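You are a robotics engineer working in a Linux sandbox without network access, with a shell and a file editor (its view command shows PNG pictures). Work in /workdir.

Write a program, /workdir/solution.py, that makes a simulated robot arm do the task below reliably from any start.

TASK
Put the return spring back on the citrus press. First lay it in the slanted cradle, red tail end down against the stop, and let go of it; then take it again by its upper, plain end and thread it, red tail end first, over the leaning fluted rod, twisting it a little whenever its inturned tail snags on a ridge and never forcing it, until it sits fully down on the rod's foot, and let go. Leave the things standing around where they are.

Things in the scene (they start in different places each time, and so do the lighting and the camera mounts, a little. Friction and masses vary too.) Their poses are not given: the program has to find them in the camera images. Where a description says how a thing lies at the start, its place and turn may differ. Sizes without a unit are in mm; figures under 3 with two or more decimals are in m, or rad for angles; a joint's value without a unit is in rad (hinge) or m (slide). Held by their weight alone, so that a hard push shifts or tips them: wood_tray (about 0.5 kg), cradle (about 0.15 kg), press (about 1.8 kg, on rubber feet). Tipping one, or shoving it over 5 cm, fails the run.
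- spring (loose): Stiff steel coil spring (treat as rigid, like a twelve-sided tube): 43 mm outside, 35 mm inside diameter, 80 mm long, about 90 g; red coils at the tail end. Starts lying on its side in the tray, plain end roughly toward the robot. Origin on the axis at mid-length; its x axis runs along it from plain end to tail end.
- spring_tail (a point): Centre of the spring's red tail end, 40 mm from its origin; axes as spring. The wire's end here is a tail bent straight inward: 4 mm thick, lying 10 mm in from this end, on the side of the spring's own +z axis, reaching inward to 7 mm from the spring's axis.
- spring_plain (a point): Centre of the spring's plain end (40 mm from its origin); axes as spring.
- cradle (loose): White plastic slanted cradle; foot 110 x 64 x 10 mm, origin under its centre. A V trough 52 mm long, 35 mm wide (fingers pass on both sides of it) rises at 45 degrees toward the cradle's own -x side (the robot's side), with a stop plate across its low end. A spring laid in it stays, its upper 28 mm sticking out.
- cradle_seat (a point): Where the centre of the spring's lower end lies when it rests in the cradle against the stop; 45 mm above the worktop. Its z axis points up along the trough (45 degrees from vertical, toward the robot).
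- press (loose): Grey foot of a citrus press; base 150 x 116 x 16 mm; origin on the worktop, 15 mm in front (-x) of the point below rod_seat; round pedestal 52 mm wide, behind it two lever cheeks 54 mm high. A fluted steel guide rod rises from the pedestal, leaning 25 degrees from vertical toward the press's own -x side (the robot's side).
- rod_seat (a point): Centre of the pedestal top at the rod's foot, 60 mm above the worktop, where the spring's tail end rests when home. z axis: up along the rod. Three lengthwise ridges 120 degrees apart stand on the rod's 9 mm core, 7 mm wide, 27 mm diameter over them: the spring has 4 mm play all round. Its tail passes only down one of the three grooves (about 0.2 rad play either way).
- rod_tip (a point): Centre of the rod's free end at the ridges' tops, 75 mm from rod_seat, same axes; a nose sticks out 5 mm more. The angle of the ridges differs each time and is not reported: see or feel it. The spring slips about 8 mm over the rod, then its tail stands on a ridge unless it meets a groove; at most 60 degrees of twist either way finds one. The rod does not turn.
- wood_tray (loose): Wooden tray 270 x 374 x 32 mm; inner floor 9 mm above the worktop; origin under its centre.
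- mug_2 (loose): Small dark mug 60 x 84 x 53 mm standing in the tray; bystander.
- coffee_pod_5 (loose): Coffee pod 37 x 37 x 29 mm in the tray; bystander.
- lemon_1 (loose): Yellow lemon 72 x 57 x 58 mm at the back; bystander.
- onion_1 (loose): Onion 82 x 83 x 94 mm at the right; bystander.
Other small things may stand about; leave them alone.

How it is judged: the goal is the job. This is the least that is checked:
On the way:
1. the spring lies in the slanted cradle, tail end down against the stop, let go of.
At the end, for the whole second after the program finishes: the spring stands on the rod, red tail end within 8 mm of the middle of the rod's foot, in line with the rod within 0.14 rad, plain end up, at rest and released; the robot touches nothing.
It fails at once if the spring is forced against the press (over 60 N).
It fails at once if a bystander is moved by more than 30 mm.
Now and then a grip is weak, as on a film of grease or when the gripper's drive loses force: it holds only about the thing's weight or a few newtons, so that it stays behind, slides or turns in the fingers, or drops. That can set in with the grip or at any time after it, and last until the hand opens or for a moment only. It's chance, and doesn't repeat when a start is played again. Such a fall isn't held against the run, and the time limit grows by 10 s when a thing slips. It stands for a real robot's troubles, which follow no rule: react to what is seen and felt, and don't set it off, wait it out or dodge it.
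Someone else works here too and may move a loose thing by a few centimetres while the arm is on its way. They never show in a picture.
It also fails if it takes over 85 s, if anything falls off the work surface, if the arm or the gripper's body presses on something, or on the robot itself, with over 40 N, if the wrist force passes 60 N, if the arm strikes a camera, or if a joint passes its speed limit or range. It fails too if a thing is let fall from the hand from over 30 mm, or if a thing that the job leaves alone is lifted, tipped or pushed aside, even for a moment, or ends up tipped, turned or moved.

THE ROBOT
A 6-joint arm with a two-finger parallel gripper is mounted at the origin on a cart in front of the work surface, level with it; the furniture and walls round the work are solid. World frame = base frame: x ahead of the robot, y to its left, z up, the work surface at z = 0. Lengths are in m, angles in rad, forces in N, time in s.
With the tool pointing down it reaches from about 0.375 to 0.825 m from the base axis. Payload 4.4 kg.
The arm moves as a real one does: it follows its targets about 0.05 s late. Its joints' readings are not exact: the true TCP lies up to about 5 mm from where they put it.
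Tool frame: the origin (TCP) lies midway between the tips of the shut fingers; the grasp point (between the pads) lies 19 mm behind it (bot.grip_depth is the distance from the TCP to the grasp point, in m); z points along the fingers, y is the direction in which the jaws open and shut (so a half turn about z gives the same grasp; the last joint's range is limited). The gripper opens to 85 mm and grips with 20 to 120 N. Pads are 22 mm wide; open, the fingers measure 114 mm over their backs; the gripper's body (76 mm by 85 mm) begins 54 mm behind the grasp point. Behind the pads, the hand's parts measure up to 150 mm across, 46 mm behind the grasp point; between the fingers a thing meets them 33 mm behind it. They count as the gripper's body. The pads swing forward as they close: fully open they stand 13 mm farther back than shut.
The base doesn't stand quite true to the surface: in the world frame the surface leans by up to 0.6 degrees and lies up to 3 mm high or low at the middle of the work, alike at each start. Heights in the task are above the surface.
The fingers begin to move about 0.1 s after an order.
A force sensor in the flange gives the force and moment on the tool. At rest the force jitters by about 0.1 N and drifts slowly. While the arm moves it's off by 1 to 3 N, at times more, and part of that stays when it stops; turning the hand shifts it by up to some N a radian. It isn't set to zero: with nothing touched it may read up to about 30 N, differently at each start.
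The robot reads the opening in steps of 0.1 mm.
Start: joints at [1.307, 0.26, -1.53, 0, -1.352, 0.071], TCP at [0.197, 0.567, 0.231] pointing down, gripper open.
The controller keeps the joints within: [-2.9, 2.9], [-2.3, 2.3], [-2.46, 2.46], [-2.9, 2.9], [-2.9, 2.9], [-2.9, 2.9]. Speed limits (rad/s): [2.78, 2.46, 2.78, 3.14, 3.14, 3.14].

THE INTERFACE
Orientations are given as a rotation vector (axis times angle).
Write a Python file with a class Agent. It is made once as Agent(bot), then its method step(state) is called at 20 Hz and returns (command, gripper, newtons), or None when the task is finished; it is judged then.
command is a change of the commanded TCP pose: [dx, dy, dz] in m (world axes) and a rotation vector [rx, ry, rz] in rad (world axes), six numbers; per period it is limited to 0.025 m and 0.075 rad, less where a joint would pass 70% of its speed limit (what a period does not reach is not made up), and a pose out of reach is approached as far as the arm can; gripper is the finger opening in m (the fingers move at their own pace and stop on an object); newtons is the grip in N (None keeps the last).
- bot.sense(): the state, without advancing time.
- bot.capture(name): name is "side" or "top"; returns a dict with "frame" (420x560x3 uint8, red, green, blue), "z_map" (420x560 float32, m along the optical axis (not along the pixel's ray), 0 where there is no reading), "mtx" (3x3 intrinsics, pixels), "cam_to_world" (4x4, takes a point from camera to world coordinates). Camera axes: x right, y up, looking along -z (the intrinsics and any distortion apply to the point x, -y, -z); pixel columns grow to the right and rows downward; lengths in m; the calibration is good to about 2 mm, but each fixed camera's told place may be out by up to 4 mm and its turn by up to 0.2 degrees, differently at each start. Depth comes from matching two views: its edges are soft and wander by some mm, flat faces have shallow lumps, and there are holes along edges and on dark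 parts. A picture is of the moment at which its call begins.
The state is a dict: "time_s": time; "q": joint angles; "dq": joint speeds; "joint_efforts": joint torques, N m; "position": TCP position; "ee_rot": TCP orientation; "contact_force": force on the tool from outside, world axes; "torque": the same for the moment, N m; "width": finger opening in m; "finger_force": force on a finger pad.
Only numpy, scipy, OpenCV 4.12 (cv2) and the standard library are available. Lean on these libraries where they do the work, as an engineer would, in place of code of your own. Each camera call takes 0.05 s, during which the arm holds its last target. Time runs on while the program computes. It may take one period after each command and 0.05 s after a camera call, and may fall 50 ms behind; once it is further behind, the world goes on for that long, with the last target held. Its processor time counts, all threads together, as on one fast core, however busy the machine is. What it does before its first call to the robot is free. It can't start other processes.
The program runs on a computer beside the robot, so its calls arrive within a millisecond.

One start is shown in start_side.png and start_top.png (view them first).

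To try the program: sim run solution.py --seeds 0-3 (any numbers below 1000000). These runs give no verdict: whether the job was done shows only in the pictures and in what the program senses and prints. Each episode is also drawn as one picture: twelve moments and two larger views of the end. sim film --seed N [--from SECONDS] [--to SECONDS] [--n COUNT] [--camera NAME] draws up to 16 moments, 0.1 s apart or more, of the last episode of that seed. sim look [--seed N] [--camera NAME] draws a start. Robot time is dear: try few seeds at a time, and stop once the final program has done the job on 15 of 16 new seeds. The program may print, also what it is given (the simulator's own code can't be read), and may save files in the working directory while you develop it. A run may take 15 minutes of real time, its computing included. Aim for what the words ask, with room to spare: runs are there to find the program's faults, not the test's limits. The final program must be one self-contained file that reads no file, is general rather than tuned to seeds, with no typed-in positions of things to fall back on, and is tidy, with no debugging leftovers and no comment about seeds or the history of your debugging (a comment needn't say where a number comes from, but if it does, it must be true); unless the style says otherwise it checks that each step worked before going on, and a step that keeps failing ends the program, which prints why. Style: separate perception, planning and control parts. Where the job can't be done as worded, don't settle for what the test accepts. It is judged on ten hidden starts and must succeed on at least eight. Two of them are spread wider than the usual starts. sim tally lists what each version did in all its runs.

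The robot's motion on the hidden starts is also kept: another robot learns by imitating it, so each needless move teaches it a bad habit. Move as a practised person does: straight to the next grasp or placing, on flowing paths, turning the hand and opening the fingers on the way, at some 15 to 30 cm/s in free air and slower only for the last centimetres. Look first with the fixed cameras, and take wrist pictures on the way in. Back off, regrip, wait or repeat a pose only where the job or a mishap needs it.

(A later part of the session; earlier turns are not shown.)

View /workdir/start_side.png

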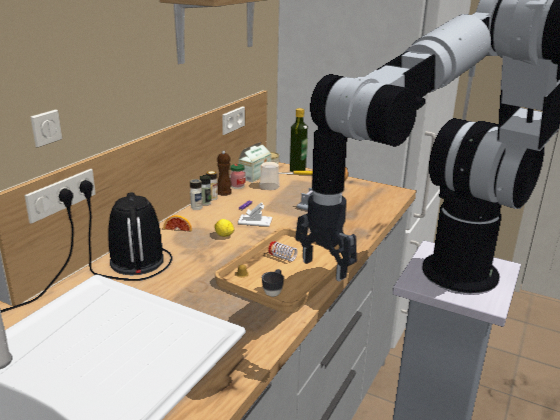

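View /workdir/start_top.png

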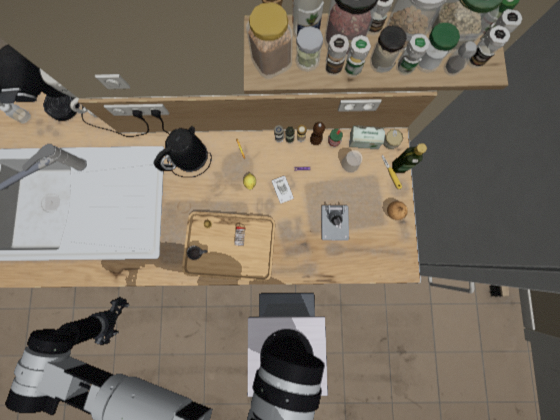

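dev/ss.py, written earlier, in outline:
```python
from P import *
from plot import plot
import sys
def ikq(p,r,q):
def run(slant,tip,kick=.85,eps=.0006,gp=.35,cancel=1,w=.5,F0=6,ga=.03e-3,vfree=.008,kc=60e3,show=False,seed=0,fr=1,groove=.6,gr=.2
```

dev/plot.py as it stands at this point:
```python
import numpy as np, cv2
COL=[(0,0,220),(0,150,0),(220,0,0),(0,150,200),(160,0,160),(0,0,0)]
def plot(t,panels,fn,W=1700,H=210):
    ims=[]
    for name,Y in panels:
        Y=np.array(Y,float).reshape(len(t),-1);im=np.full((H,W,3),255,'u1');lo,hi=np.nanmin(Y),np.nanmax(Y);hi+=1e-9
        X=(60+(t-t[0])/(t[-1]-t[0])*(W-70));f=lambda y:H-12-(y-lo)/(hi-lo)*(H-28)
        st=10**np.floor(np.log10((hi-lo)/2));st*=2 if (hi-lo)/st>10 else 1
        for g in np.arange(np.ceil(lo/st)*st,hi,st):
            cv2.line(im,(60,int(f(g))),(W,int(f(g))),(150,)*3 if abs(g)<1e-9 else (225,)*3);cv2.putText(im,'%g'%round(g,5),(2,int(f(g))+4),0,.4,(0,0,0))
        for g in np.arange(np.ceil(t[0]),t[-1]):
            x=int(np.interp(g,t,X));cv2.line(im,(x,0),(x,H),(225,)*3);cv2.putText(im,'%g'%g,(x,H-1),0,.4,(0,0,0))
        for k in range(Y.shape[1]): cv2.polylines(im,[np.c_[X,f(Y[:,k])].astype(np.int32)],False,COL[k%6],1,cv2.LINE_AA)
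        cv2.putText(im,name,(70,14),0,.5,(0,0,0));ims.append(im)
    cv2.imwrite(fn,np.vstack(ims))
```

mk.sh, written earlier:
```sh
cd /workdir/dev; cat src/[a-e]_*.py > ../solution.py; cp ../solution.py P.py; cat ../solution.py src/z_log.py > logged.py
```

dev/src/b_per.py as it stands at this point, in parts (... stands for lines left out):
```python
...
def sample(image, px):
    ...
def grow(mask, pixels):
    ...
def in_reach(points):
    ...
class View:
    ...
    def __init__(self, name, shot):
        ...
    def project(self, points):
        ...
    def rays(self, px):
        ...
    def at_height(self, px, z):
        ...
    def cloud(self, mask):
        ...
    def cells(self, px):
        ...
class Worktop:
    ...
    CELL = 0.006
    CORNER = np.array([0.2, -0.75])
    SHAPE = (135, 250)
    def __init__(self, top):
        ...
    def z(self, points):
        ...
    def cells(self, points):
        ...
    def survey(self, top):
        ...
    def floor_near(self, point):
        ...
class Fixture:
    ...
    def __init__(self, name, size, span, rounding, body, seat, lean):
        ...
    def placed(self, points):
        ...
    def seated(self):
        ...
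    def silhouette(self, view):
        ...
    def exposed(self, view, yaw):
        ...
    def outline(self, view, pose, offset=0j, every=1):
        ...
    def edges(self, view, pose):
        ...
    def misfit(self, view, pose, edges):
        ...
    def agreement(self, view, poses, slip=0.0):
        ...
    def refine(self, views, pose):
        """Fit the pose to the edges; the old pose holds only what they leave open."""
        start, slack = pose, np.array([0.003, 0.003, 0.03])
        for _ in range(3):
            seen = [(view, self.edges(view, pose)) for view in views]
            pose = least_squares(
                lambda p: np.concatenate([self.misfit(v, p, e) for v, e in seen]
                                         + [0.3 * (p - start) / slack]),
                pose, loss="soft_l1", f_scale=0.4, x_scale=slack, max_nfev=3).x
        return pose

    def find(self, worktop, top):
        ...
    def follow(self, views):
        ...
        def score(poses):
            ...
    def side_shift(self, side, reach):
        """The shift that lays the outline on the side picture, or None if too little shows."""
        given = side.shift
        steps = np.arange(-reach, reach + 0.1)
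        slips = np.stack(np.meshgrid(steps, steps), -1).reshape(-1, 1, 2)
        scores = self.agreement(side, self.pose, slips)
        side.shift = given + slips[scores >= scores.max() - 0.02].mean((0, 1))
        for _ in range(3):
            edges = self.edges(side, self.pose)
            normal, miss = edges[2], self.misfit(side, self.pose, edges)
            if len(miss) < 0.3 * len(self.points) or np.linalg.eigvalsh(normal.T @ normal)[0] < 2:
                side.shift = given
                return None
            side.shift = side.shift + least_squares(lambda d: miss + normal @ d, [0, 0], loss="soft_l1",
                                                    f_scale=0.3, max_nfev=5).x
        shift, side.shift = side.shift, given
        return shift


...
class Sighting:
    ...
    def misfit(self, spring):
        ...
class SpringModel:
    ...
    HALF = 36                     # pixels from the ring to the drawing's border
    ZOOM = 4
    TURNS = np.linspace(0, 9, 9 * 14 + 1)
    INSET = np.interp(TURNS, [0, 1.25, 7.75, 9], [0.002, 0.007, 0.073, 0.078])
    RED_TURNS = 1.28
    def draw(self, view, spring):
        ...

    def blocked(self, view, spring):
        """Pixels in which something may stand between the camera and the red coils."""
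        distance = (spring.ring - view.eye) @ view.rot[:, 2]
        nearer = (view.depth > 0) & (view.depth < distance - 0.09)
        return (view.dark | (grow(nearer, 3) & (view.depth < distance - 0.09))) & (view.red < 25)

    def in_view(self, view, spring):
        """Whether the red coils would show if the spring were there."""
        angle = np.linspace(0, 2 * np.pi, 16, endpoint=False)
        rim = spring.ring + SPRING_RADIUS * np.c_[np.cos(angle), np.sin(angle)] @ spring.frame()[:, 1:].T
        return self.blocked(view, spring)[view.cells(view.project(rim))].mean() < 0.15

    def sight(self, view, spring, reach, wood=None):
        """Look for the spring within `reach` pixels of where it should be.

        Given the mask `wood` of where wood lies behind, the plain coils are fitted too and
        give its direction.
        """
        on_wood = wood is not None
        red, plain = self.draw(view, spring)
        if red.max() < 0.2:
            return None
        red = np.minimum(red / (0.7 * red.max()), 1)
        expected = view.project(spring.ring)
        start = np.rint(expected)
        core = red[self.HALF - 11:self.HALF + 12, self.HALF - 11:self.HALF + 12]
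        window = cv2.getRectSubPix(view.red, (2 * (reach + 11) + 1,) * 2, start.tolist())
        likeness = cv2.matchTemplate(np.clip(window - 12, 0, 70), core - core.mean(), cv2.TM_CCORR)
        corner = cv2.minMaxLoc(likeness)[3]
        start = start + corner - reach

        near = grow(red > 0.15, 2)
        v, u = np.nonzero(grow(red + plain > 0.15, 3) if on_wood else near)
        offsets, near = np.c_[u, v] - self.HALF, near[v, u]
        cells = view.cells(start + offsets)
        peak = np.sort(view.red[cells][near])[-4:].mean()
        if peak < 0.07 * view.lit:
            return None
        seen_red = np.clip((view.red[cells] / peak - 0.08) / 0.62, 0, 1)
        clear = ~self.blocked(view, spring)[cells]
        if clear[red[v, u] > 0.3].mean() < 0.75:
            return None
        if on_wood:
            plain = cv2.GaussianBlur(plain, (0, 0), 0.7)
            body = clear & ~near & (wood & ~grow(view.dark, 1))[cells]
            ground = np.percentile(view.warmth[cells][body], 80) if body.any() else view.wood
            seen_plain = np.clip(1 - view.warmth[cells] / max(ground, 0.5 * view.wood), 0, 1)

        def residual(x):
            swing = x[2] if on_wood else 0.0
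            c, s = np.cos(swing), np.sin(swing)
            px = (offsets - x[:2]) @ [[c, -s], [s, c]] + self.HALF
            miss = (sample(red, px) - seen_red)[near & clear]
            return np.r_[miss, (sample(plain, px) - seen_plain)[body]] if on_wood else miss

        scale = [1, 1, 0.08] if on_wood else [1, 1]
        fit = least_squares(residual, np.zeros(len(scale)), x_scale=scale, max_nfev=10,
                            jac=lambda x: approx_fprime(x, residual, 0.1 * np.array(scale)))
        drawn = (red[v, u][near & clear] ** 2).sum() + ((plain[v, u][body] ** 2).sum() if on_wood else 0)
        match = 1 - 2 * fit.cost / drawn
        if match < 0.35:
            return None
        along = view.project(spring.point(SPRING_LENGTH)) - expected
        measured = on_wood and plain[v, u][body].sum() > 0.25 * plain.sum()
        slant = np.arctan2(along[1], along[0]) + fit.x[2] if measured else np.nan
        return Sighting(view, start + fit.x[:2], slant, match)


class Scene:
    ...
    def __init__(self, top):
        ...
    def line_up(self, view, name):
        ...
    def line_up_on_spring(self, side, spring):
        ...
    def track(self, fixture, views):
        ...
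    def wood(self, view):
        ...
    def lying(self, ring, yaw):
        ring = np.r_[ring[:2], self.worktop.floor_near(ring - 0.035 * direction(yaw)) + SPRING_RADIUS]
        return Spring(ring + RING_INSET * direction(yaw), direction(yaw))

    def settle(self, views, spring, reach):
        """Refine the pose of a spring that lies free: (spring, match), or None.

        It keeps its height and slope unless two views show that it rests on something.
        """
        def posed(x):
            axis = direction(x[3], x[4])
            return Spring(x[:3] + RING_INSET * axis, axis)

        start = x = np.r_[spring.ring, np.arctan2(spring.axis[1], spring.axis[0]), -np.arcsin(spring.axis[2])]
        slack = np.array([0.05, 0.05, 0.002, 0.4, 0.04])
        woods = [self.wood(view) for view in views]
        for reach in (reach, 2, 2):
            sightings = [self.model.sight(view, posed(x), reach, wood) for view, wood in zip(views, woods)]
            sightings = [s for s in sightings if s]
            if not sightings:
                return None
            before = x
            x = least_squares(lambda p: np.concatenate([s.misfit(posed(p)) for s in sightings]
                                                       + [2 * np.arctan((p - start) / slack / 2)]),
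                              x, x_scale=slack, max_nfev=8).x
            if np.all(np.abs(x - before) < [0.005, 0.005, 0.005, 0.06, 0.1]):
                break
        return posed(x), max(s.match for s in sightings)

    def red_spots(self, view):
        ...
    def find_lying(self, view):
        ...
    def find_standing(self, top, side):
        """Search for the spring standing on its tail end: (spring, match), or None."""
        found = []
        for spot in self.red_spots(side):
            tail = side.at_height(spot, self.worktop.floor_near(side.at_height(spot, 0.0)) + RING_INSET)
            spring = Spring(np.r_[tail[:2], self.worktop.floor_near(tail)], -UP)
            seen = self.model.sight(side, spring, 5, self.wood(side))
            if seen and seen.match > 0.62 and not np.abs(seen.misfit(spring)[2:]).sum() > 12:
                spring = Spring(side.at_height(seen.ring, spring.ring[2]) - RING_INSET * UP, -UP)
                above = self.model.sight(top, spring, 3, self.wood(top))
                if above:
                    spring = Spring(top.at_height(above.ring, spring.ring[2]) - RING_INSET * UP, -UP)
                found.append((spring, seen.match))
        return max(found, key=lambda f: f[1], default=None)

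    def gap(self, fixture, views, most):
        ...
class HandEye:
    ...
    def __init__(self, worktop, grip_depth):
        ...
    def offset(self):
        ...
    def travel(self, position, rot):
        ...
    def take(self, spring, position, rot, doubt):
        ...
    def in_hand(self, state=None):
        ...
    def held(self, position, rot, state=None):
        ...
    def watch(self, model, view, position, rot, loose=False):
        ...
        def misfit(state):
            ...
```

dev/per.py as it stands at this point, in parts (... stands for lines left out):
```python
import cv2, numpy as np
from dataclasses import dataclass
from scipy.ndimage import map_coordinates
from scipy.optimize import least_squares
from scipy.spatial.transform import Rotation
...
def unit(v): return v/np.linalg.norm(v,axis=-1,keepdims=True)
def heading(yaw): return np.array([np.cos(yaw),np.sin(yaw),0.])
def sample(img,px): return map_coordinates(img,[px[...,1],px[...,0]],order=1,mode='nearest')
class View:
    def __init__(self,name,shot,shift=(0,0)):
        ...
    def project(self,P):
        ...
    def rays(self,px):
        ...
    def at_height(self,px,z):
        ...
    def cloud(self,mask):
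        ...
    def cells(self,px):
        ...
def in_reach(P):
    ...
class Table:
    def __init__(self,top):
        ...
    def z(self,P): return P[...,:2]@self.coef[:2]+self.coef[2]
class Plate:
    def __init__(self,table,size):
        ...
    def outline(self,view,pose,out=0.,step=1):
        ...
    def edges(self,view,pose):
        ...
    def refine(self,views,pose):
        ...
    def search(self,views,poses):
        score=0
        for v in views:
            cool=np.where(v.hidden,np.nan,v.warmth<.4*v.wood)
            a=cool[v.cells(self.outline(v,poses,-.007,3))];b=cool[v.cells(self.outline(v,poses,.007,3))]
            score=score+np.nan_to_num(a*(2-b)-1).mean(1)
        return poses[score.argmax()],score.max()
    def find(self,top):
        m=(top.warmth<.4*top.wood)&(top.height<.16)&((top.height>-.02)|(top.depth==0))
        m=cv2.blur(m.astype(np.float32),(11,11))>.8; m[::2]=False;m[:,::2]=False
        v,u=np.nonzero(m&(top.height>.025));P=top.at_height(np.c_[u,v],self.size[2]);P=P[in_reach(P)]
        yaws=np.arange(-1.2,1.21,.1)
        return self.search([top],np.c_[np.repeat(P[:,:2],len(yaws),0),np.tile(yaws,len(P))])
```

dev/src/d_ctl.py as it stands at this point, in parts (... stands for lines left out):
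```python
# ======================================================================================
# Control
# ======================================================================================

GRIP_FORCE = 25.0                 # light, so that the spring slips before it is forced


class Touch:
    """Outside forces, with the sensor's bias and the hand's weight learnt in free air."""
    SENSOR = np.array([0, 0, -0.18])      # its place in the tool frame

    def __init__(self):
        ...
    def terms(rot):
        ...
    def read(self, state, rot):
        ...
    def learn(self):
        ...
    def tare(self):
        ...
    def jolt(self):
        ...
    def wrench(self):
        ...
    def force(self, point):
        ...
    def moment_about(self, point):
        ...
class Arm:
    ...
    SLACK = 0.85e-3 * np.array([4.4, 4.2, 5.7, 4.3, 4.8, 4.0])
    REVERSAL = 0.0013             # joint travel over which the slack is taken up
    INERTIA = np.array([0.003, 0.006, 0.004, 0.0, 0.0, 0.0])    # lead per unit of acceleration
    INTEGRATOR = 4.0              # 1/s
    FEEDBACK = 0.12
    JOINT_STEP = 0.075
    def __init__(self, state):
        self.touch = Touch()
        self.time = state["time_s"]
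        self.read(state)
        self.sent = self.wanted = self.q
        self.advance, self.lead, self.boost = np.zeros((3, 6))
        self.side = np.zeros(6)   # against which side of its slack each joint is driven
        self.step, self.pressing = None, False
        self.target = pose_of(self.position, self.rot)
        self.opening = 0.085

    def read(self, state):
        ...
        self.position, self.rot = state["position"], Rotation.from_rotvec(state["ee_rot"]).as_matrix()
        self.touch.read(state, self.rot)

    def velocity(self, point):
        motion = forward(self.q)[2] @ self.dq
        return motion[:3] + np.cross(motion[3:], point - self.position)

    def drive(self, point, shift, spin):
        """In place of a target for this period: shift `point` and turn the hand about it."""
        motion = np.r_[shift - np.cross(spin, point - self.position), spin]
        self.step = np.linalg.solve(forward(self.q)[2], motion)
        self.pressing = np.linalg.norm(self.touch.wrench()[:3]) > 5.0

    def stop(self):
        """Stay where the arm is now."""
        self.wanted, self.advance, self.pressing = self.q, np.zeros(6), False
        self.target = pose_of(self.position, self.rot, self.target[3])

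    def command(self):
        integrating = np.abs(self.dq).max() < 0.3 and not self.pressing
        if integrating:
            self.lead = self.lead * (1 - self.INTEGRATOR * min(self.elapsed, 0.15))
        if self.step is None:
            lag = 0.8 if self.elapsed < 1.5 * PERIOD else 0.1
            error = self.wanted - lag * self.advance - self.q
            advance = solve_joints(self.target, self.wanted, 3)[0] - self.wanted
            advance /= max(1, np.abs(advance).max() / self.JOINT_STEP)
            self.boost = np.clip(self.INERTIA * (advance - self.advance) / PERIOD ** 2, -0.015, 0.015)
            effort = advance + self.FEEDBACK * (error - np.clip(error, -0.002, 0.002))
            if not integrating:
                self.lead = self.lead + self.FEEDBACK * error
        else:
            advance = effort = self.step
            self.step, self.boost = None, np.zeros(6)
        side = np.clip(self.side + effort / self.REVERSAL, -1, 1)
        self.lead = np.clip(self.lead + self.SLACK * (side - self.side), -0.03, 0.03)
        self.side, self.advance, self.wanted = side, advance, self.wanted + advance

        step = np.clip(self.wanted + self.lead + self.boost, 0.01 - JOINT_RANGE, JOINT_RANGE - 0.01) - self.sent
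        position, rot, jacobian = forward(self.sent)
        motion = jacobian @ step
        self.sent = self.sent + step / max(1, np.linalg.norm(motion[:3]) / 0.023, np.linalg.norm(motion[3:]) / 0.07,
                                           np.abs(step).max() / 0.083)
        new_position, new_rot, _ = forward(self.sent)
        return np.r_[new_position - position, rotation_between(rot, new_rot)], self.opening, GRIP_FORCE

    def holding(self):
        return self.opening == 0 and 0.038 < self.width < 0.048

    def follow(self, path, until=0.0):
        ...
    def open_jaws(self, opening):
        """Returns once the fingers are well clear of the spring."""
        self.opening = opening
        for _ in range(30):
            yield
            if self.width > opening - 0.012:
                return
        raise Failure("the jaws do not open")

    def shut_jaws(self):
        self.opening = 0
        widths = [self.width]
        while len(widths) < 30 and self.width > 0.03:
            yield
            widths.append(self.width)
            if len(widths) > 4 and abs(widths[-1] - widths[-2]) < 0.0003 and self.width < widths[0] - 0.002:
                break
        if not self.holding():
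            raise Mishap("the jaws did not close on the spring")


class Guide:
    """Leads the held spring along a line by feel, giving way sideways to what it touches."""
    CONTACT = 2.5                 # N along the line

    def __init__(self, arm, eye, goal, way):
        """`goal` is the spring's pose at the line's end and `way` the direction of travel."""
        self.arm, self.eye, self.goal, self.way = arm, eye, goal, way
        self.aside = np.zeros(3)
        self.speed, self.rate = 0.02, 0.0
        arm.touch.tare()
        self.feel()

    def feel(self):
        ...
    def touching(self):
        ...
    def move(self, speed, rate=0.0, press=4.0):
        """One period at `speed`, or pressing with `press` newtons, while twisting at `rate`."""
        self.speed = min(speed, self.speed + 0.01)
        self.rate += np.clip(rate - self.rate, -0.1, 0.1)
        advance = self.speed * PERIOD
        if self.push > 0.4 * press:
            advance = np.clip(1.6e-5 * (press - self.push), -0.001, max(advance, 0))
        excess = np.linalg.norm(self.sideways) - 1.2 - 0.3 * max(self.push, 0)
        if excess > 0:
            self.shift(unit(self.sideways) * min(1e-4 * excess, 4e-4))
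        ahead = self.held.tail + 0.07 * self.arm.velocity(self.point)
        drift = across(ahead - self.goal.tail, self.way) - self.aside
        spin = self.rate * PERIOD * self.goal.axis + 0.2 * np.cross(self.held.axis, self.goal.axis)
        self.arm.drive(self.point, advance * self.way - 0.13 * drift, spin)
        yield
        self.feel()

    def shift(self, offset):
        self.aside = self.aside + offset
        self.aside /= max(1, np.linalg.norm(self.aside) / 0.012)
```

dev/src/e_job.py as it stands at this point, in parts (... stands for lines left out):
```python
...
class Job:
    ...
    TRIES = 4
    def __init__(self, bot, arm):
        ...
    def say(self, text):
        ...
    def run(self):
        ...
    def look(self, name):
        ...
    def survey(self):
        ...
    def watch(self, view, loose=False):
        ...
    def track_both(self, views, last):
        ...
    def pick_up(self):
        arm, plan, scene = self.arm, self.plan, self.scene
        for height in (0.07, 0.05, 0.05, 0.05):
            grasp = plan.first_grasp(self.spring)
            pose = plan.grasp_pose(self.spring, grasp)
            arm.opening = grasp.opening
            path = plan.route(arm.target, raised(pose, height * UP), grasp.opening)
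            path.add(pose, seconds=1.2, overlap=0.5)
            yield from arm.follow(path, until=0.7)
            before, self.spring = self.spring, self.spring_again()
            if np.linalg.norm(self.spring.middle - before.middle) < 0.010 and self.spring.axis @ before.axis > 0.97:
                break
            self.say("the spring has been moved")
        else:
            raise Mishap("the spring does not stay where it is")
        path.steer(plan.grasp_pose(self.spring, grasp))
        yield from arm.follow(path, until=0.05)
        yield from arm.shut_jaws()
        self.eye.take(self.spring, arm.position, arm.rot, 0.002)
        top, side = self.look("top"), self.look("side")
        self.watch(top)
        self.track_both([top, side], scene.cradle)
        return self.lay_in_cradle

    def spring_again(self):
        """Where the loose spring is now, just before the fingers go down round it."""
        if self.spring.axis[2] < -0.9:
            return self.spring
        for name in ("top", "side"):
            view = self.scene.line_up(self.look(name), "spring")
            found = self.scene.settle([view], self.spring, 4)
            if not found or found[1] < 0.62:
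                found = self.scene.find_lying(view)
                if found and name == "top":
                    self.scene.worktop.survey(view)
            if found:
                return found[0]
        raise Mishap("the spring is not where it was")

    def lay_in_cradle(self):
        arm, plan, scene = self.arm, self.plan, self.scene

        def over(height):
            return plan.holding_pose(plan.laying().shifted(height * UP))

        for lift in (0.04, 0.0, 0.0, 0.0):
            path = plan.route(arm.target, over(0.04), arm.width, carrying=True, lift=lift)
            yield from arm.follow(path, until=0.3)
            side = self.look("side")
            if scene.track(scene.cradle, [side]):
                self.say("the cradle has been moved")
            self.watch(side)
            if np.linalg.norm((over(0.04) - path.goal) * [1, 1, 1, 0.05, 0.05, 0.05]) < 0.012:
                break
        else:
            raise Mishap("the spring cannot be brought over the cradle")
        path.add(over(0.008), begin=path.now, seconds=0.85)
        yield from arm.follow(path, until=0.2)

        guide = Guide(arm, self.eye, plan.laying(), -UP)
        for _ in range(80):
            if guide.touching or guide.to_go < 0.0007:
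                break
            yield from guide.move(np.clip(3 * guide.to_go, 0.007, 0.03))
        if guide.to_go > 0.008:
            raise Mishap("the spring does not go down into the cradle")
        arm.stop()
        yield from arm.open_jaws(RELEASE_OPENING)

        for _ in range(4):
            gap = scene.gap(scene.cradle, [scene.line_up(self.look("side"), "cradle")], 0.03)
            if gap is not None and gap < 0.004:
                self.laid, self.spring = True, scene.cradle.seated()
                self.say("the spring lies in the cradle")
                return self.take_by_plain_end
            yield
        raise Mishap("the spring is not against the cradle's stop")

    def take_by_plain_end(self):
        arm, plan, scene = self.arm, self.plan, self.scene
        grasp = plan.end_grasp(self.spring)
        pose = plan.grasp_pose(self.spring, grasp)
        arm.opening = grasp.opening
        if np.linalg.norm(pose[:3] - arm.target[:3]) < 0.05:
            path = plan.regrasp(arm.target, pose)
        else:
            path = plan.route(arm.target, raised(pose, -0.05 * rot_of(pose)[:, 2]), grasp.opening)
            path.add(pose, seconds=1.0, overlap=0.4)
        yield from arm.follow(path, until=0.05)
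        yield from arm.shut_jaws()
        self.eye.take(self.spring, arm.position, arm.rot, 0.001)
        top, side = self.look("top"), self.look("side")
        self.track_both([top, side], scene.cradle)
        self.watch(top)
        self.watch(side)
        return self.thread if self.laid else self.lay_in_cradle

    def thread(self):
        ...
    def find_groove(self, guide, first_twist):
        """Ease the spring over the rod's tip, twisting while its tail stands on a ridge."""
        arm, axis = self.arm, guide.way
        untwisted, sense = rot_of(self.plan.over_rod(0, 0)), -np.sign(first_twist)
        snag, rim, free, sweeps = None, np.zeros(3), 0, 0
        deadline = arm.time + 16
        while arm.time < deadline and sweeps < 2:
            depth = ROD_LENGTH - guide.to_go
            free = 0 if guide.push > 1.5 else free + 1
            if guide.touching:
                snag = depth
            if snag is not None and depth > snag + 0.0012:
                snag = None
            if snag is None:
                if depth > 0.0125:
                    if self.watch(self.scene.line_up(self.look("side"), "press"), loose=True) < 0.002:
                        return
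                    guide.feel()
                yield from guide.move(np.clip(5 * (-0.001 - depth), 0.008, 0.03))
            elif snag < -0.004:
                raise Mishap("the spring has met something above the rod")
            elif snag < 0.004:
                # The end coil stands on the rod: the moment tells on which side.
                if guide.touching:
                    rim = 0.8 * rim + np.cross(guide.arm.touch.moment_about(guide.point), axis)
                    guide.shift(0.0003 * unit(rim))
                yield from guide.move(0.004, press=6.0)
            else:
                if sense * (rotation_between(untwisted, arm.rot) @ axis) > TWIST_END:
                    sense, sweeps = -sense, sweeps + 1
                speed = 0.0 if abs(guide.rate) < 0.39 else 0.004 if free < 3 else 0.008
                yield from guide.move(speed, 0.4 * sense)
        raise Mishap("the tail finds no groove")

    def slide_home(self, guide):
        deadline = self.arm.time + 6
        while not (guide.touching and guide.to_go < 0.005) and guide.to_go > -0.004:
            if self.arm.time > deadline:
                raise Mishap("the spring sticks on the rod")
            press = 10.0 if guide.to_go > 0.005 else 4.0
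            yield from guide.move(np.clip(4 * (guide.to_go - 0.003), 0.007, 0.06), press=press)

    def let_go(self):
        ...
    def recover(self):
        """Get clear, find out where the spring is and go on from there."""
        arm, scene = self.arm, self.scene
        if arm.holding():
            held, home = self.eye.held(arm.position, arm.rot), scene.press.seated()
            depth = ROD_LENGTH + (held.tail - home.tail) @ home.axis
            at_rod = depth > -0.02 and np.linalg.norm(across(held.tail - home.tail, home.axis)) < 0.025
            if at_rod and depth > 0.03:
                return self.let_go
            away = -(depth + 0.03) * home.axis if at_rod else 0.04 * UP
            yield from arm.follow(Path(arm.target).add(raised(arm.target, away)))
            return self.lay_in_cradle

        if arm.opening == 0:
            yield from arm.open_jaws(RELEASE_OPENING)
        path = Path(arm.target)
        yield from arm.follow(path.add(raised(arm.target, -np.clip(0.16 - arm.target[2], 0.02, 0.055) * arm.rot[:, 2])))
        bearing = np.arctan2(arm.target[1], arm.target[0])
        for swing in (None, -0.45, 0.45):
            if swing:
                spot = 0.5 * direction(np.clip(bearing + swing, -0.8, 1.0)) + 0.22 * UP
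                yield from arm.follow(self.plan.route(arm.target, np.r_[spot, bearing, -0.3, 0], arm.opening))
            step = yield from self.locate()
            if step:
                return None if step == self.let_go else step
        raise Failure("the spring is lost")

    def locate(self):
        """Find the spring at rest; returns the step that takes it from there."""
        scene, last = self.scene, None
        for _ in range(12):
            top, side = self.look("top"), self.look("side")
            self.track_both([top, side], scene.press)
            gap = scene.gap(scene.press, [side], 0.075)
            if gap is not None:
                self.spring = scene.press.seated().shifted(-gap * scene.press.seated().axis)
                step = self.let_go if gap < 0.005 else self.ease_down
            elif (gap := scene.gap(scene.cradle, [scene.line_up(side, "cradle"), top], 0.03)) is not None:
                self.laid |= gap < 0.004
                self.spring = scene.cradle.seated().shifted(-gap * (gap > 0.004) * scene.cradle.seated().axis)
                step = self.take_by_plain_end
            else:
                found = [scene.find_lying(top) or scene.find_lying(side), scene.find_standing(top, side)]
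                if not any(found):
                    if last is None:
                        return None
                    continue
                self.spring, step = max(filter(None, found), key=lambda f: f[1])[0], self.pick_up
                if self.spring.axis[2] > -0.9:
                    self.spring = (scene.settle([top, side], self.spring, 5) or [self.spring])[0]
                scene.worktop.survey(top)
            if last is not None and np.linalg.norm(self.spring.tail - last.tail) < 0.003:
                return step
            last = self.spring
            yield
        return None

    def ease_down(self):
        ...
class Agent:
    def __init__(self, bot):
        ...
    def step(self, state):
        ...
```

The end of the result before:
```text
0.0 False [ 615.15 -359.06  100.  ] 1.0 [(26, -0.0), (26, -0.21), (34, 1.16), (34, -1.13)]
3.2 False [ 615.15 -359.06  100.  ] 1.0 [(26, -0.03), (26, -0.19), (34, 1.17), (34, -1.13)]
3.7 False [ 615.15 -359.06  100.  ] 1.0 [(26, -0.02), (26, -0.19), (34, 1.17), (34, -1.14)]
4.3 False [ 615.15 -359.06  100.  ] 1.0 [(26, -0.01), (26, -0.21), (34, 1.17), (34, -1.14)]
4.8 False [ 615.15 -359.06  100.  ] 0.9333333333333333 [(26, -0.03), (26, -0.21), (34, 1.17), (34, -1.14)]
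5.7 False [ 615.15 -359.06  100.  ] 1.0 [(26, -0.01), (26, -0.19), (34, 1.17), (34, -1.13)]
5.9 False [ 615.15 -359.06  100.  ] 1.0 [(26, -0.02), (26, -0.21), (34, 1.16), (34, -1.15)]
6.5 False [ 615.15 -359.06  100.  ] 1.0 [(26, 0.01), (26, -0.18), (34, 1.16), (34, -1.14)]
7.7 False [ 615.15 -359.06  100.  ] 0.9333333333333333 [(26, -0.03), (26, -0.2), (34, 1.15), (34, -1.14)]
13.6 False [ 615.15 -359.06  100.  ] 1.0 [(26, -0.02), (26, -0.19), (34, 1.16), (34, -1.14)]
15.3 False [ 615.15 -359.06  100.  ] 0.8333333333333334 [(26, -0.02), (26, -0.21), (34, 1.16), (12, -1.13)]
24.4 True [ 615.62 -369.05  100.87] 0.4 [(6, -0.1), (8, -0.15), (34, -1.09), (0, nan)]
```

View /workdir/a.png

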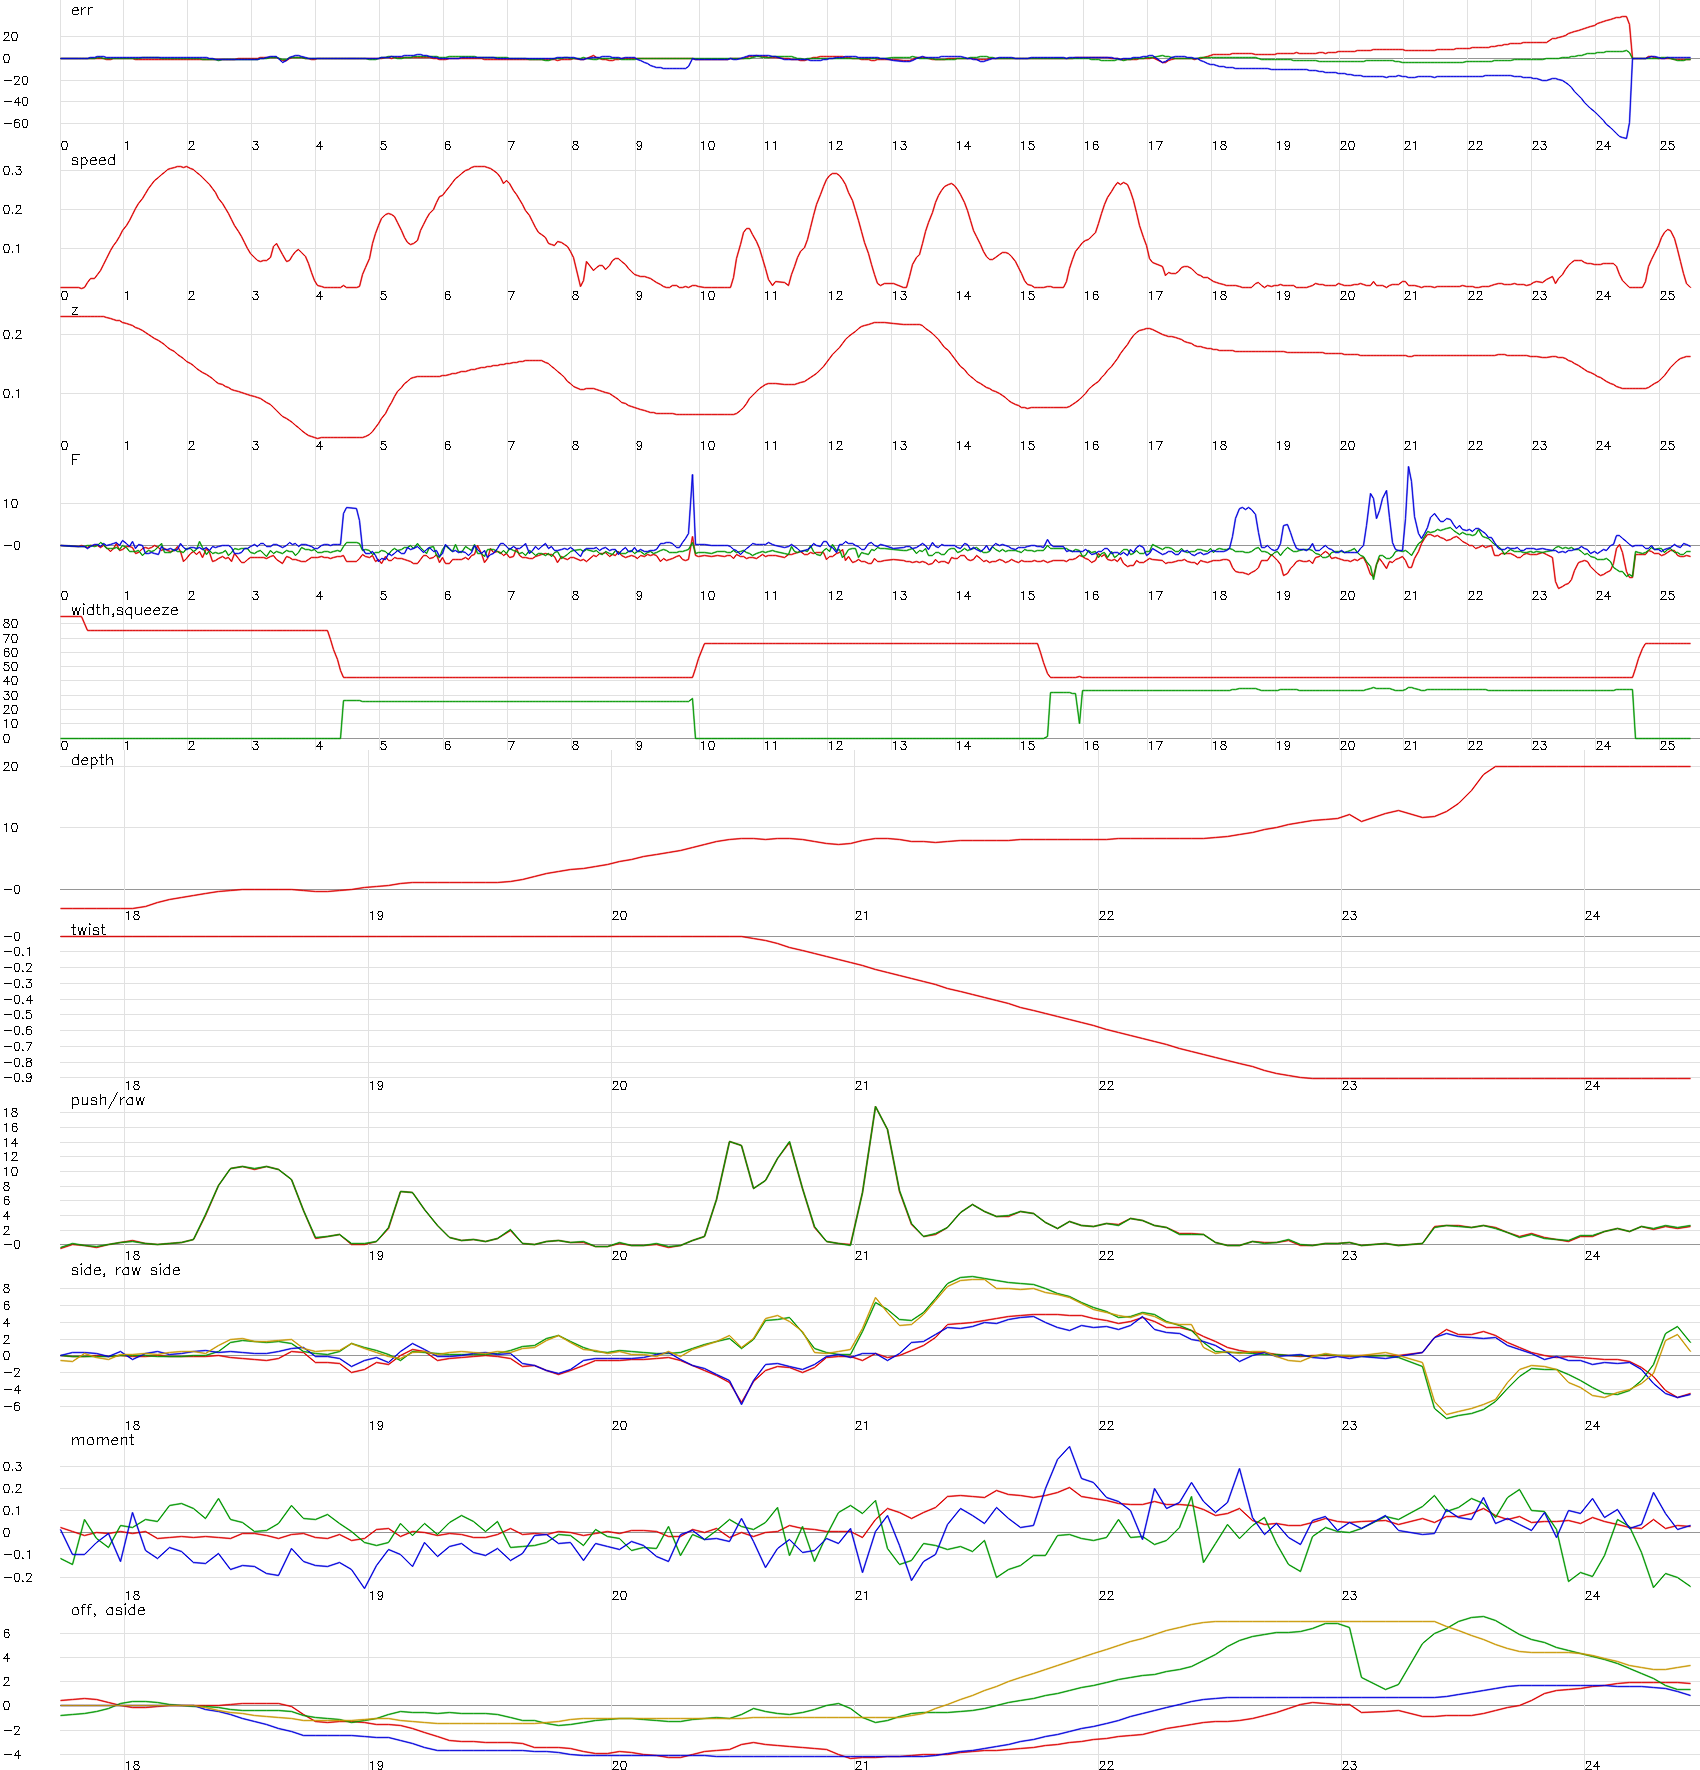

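```bash
cd /workdir/dev; cat > ed.py <<'E'
class F:
    def __init__(s,n): s.n='/workdir/dev/src/'+n; s.s=open(s.n).read()
    def __call__(s,a,b):
        assert s.s.count(a)==1,(s.s.count(a),a); s.s=s.s.replace(a,b); open(s.n,'w').write(s.s)
    def between(s,a,b,new):
        i=s.s.index(a);j=s.s.index(b,i);s.s=s.s[:i]+new+s.s[j:]; open(s.n,'w').write(s.s)
E
python3 - <<'E'
from ed import F
p=F('b_per.py')
p.between('        start, slack = pose, np.array([0.003','    def find(self','''        start, slack = pose, np.array([0.004, 0.004, 0.04])
        for _ in range(4):
            seen = [(view, self.edges(view, pose)) for view in views]

            def misfit(step):
                tried = pose + step * slack
                return np.concatenate([self.misfit(view, tried, edges) for view, edges in seen]
                                      + [0.3 * (tried - start) / slack])

            step = least_squares(misfit, np.zeros(3), loss="soft_l1", f_scale=0.4, xtol=0.02, ftol=0.01).x
            pose = pose + step * slack
            if np.abs(step).max() < 0.1:
                break
        return pose

''')
p('''loss="soft_l1",
                                                    f_scale=0.3, max_nfev=5).x''','''loss="soft_l1",
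                                                    f_scale=0.3, xtol=0.02, ftol=0.01).x''')
p('''        if on_wood:
            plain = cv2.GaussianBlur(plain, (0, 0), 0.7)
            body = clear & ~near & (wood & ~grow(view.dark, 1))[cells]
            ground = np.percentile(view.warmth[cells][body], 80) if body.any() else view.wood
''','''        if on_wood:
            plain = cv2.GaussianBlur(plain, (0, 0), 0.7)
            body = clear & ~near & (wood & ~grow(view.dark, 2))[cells]
            on_wood = plain[v, u][body].sum() > 0.3 * plain.sum()
        if on_wood:
            ground = np.percentile(view.warmth[cells][body], 80)
''')
p('''        measured = on_wood and plain[v, u][body].sum() > 0.25 * plain.sum()
''','')
p('fit.x[2] if measured else','fit.x[2] if on_wood else')
p('''        return posed(x), max(s.match for s in sightings)''','''        return posed(x), max(s.match - 0.3 * np.isnan(s.slant) for s in sightings)''')
p('''        It keeps its height and slope unless two views show that it rests on something.
''','''        It keeps its height and slope unless two views show that it rests on something. The
        match counts for less if only its red end shows.
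''')
p("if seen and seen.match > 0.62 and not np.abs(seen.misfit(spring)[2:]).sum() > 12:","if seen and seen.match > 0.62 and abs(seen.slant + np.pi / 2) < 0.25:")
p.between('    def in_view(','    def sight(','')

c=F('d_ctl.py')
c('''    def drive(self, point, shift, spin):
        """In place of a target for this period: shift `point` and turn the hand about it."""
        motion = np.r_[shift - np.cross(spin, point - self.position), spin]
        self.step = np.linalg.solve(forward(self.q)[2], motion)
''','''    def drive(self, point, planned, correction):
        """In place of a target for this period: shift `point` and turn the hand about it.

        Both motions are [shift, turn]; only the planned one is smooth enough to be boosted.
        """
        motions = np.array([planned, correction])
        motions[:, :3] -= np.cross(motions[:, 3:], point - self.position)
        self.steps = np.linalg.solve(forward(self.q)[2], motions.T).T
''')
c("self.step, self.pressing = None, False","self.steps, self.pressing = None, False")
c("self.advance, self.lead, self.boost = np.zeros((3, 6))","self.advance, self.planned, self.lead = np.zeros((3, 6))")
c("self.wanted, self.advance, self.pressing = self.q, np.zeros(6), False","self.wanted, self.pressing = self.q, False\n        self.advance, self.planned = np.zeros((2, 6))")
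c.between("        if self.step is None:","        side = np.clip(",'''        lag = 0.8 if self.elapsed < 1.5 * PERIOD else 0.1
        error = self.wanted - lag * self.advance - self.q
        excess = error - np.clip(error, -0.002, 0.002)
        if self.steps is None:
            planned = solve_joints(self.target, self.wanted, 3)[0] - self.wanted
            planned = advance = planned / max(1, np.abs(planned).max() / self.JOINT_STEP)
            effort = advance + self.FEEDBACK * excess
            if not integrating:
                self.lead = self.lead + self.FEEDBACK * error
        else:
            planned, advance = self.steps[0], self.steps.sum(0)
            effort, self.steps = advance, None
            # Ground lost while a joint stuck is written off, or it would be made up in a rush.
            self.wanted, self.lead = self.wanted - excess, self.lead + excess
        boost = np.clip(self.INERTIA * (planned - self.planned) / PERIOD ** 2, -0.015, 0.015)
''')
c("self.side, self.advance, self.wanted = side, advance, self.wanted + advance","self.side, self.planned, self.advance, self.wanted = side, planned, advance, self.wanted + advance")
c("self.lead + self.boost,","self.lead + boost,")
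c("        self.opening = 0.085\n","        self.opening, self.gripping = 0.085, False\n")
c("return self.opening == 0 and 0.038","return self.gripping and 0.038")
c('''        self.opening = opening
        for _''','''        self.opening, self.gripping = opening, False
        for _''')
c("        self.opening = 0\n","        self.opening, self.gripping = 0.0, True\n")
c('''    def shut_jaws(self):''','''    def ease_grip(self):
        """Hold just firmly enough to set the spring down, so that a touchdown cannot be hard."""
        if self.opening == 0 and self.squeeze > EASED_FORCE:
            self.opening = self.width + (self.squeeze - EASED_FORCE) / PAD_STIFFNESS

    def shut_jaws(self):''')
c("GRIP_FORCE = 25.0                 # light, so that the spring slips before it is forced\n","GRIP_FORCE = 22.0                 # light, so that the spring slips before it is forced\nEASED_FORCE = 8.0\nPAD_STIFFNESS = 45e3              # squeeze per metre of opening\n")
c.between("        self.speed = min(speed","        yield\n        self.feel()",'''        self.speed = min(speed, self.speed + 0.007)
        self.rate += np.clip(rate - self.rate, -0.08, 0.08)
        advance = self.speed * PERIOD
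        if self.push > 0.4 * press:
            advance = np.clip(1.6e-5 * (press - self.push), -0.001, max(advance, 0))
        excess = np.linalg.norm(self.sideways) - 1.0 - 0.3 * max(self.push, 0)
        give = unit(self.sideways) * min(1.2e-4 * excess, 6e-4) if excess > 0 else np.zeros(3)
        ahead = self.held.tail + 0.07 * self.arm.velocity(self.point)
        drift = across(ahead - self.goal.tail, self.way) - self.aside
        self.shift(give)
        planned = np.r_[self.speed * self.way, self.rate * self.goal.axis] * PERIOD
        correction = np.r_[advance * self.way - planned[:3] + 0.7 * give - 0.13 * drift,
                           0.2 * np.cross(self.held.axis, self.goal.axis)]
        self.arm.drive(self.point, planned, correction)
''')
c('''    def shift(self, offset):''','''    def stay(self):
        """Keep to where the spring is after its estimate has changed."""
        before = self.held.tail
        self.feel()
        self.shift(across(self.held.tail - before, self.way))

    def shift(self, offset):''')
c('''class Guide:''','''def braking(distance, slowest, fastest):
    """Speed from which a gentle deceleration reaches `slowest` within `distance`."""
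    return min(np.sqrt(slowest ** 2 + 2 * 0.06 * max(distance, 0)), fastest)


class Guide:''')

j=F('e_job.py')
j('''        for name in ("top", "side"):
            view = self.scene.line_up(self.look(name), "spring")
            found = self.scene.settle([view], self.spring, 4)
            if not found or found[1] < 0.62:
                found = self.scene.find_lying(view)
                if found and name == "top":
                    self.scene.worktop.survey(view)
            if found:
                return found[0]
        raise Mishap("the spring is not where it was")
''','''        scene, views = self.scene, []
        for name in ("side", "top") if scene.shifts else ("top",):
            views.append(scene.line_up(self.look(name), "spring"))
            found = scene.settle(views[-1:], self.spring, 3)
            if found and np.linalg.norm(found[0].ring - self.spring.ring) < 0.006:
                return self.spring
        found = scene.find_lying(views[0]) or scene.find_lying(views[-1])
        if not found:
            raise Mishap("the spring is not where it was")
        scene.worktop.survey(views[-1])
        return (scene.settle(views, found[0], 3) or found)[0]
''')
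j('''        guide = Guide(arm, self.eye, plan.laying(), -UP)
''','''        guide = Guide(arm, self.eye, plan.laying(), -UP)
        arm.ease_grip()
''')
j("guide.move(np.clip(3 * guide.to_go, 0.007, 0.03))","guide.move(braking(guide.to_go - 0.004, 0.007, 0.025))")
j.between("        for _ in range(4):\n            gap","    def take_by",'''        self.spring, self.laid = scene.cradle.seated(), False
        self.check_cradle(self.look("side"))
        return self.take_by_plain_end

    def check_cradle(self, view):
        """Whether the spring shows in the cradle; notes if it lies against the stop."""
        seated = self.scene.cradle.seated()
        gap = self.scene.gap(self.scene.cradle, [self.scene.line_up(view, "cradle")], 0.03)
        if gap is not None:
            self.laid = gap < 0.004
            self.spring = seated if self.laid else seated.shifted(-gap * seated.axis)
        return gap is not None

''')
j('''        yield from arm.follow(path, until=0.05)
        yield from arm.shut_jaws()
        self.eye.take(self.spring, arm.position, arm.rot, 0.001)
''','''        yield from arm.follow(path, until=0.05)
        if not (self.laid or self.check_cradle(self.look("side")) or self.check_cradle(self.look("top"))):
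            raise Mishap("the spring is not in the cradle")
        self.say("the spring lies in the cradle" + ("" if self.laid else ", but not against the stop"))
        yield from arm.shut_jaws()
        self.eye.take(self.spring, arm.position, arm.rot, 0.001)
''')
j('''                    if self.watch(self.scene.line_up(self.look("side"), "press"), loose=True) < 0.002:
                        return
                    guide.feel()
                yield from guide.move(np.clip(5 * (-0.001 - depth), 0.008, 0.03))''','''                    self.watch(self.scene.line_up(self.look("side"), "press"), loose=True)
                    guide.stay()
                    if ROD_LENGTH - guide.to_go > 0.0105:
                        return
                yield from guide.move(braking(-0.003 - depth, 0.008, 0.025))''')
j('''            press = 10.0 if guide.to_go > 0.005 else 4.0
            yield from guide.move(np.clip(4 * (guide.to_go - 0.003), 0.007, 0.06), press=press)''','''            if guide.to_go < 0.012:
                self.arm.ease_grip()
            yield from guide.move(braking(guide.to_go - 0.003, 0.008, 0.06), press=10.0)''')
j("        if arm.opening == 0:\n","        if arm.gripping:\n")
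j('''            elif (gap := scene.gap(scene.cradle, [scene.line_up(side, "cradle"), top], 0.03)) is not None:
                self.laid |= gap < 0.004
                self.spring = scene.cradle.seated().shifted(-gap * (gap > 0.004) * scene.cradle.seated().axis)
''','''            elif self.check_cradle(side) or self.check_cradle(top):
''')
j('''            if at_rod and depth > 0.03:
                return self.let_go
''','''            if at_rod and depth > 0.03:
                return self.let_go
            arm.opening = 0.0
''')
E
sh mk.sh; python3 -W ignore t10.py | head -3
cat > fake2.py <<'E'
from P import *
from ss import Kp,Kd,Jm,f,fs,b,tau,dl,ikq
from plot import plot
def trial(seed,slant,tip):
  rng=np.random.default_rng(seed)
  ax=direction(0,np.radians(65));home=Spring(tip+.075*ax,ax);r0=home.frame()@turn([0,1,0],np.radians(slant)-np.pi/2)@DOWN;loc=r0.T@ax*.065+[0,0,-.0187];R0=turn(ax,.8)@r0
  q=ikq(tip-.03*ax-R0@loc,R0,np.array([0,.2,-1.9,0,-1,0]));v=np.zeros(6);qt=q.copy();I=f*rng.uniform(-.8,.8,6);hist=[q.copy()]*2;t=0;F=0;gro=False
  def st():
    p,r,_=forward(q);Fv=-ax*F;return dict(time_s=t,q=q.copy(),dq=v.copy(),width=.042,finger_force=0,position=p,ee_rot=Rotation.from_matrix(r).as_rotvec(),contact_force=Fv+rng.normal(size=3)*.25,torque=np.cross(r@(loc-Touch.SENSOR),Fv)+rng.normal(size=3)*.01)
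  arm=Arm(st());arm.gripping=True;cp,cr,_=forward(q);L=[]
  class Eye:
    offset=np.zeros(3)
    def held(s,p,r):return Spring(p+r@loc,r@r0.T@ax)
  class J(Job):
    def watch(s,*a,**k):pass
    def look(s,n):pass
  job=J(None,arm);job.plan=type('P',(),dict(over_rod=lambda s,h,tw:pose_of(tip-r0@loc,r0)))();job.scene=type('S',(),dict(line_up=lambda *a:0))()
  def prog():
    yield from arm.follow(Path(arm.target).add(raised(arm.target,.022*ax),seconds=.8),.2)
    g=Guide(arm,Eye(),home,ax);yield from job.find_groove(g,.8);yield from job.slide_home(g)
  for _ in prog():
    c=arm.command()[0];cp=cp+c[:3];cr=turn(c[3:],1)@cr;hist.append(ikq(cp,cr,hist[-1])+0);h=.001;Fx=0
    for i in range(50):
        if i%10==0:
            p,r,Jc=forward(q);d0=(p+r@loc-tip)@ax;q0=q.copy();Jt=ax@(Jc[:3]-np.cross(r@loc,Jc[3:].T).T);tw=rotation_between(r0,r)@ax
        s=(i*h-dl)/.05;U=hist[-2]+s*(hist[-1]-hist[-2] if s>0 else hist[-2]-hist[-3])-[0,.0015,.0005,0,0,0]
        vt=(U-qt)/tau;qt=qt+vt*h;I=I+(abs(v).max()<.3 and F<5)*4*Kp*(qt-q)*h
        F=max(0,50e3*(d0+Jt@(q-q0)-(.008 if tw>0 else .075)))
        Tq=Kp*(qt-q)+Kd*(vt-v)+I-Jt*F;ww=v+h*(Tq-b*v)/Jm;v=np.sign(ww)*np.maximum(abs(ww)-(f+fs*np.exp(-abs(v)/.01))*h/Jm,0);q=q+v*h;Fx=max(Fx,F)
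    t+=.05;arm.read(st());L.append([Fx,Jt@v*1e3,np.linalg.norm(across(p+r@loc-tip,ax))*1e3,tw])
  return np.array(L)
O=[trial(i,s,np.array(t)) for i,(s,t) in enumerate([(15,[.5,-.2,.13]),(26,[.5,-.05,.13]),(22,[.62,-.35,.13]),(12,[.62,-.15,.13]),(12,[.49,-.18,.13])])]
n=max(map(len,O));O=np.array([np.vstack([o,np.repeat(o[-1:],n-len(o),0)]) for o in O])
plot(np.arange(n)*.05,[(k,O[:,:,i].T) for i,k in enumerate(['F','v','lat','tw'])],'../a.png',H=260)
E
python3 -W ignore fake2.py
```

View /workdir/a.png

```text
0.0 False [ 615.24 -364.3    99.87] 1.0 [(26, -0.11), (26, -0.11), (34, -0.01), (34, -0.01)]
3.2 False [ 615.27 -364.31   99.45] 1.0 [(26, -0.11), (26, -0.11), (34, -0.03), (34, -0.01)]
3.7 False [ 615.27 -364.31   99.68] 1.0 [(26, -0.13), (26, -0.12), (34, 0.0), (34, 0.0)]
```

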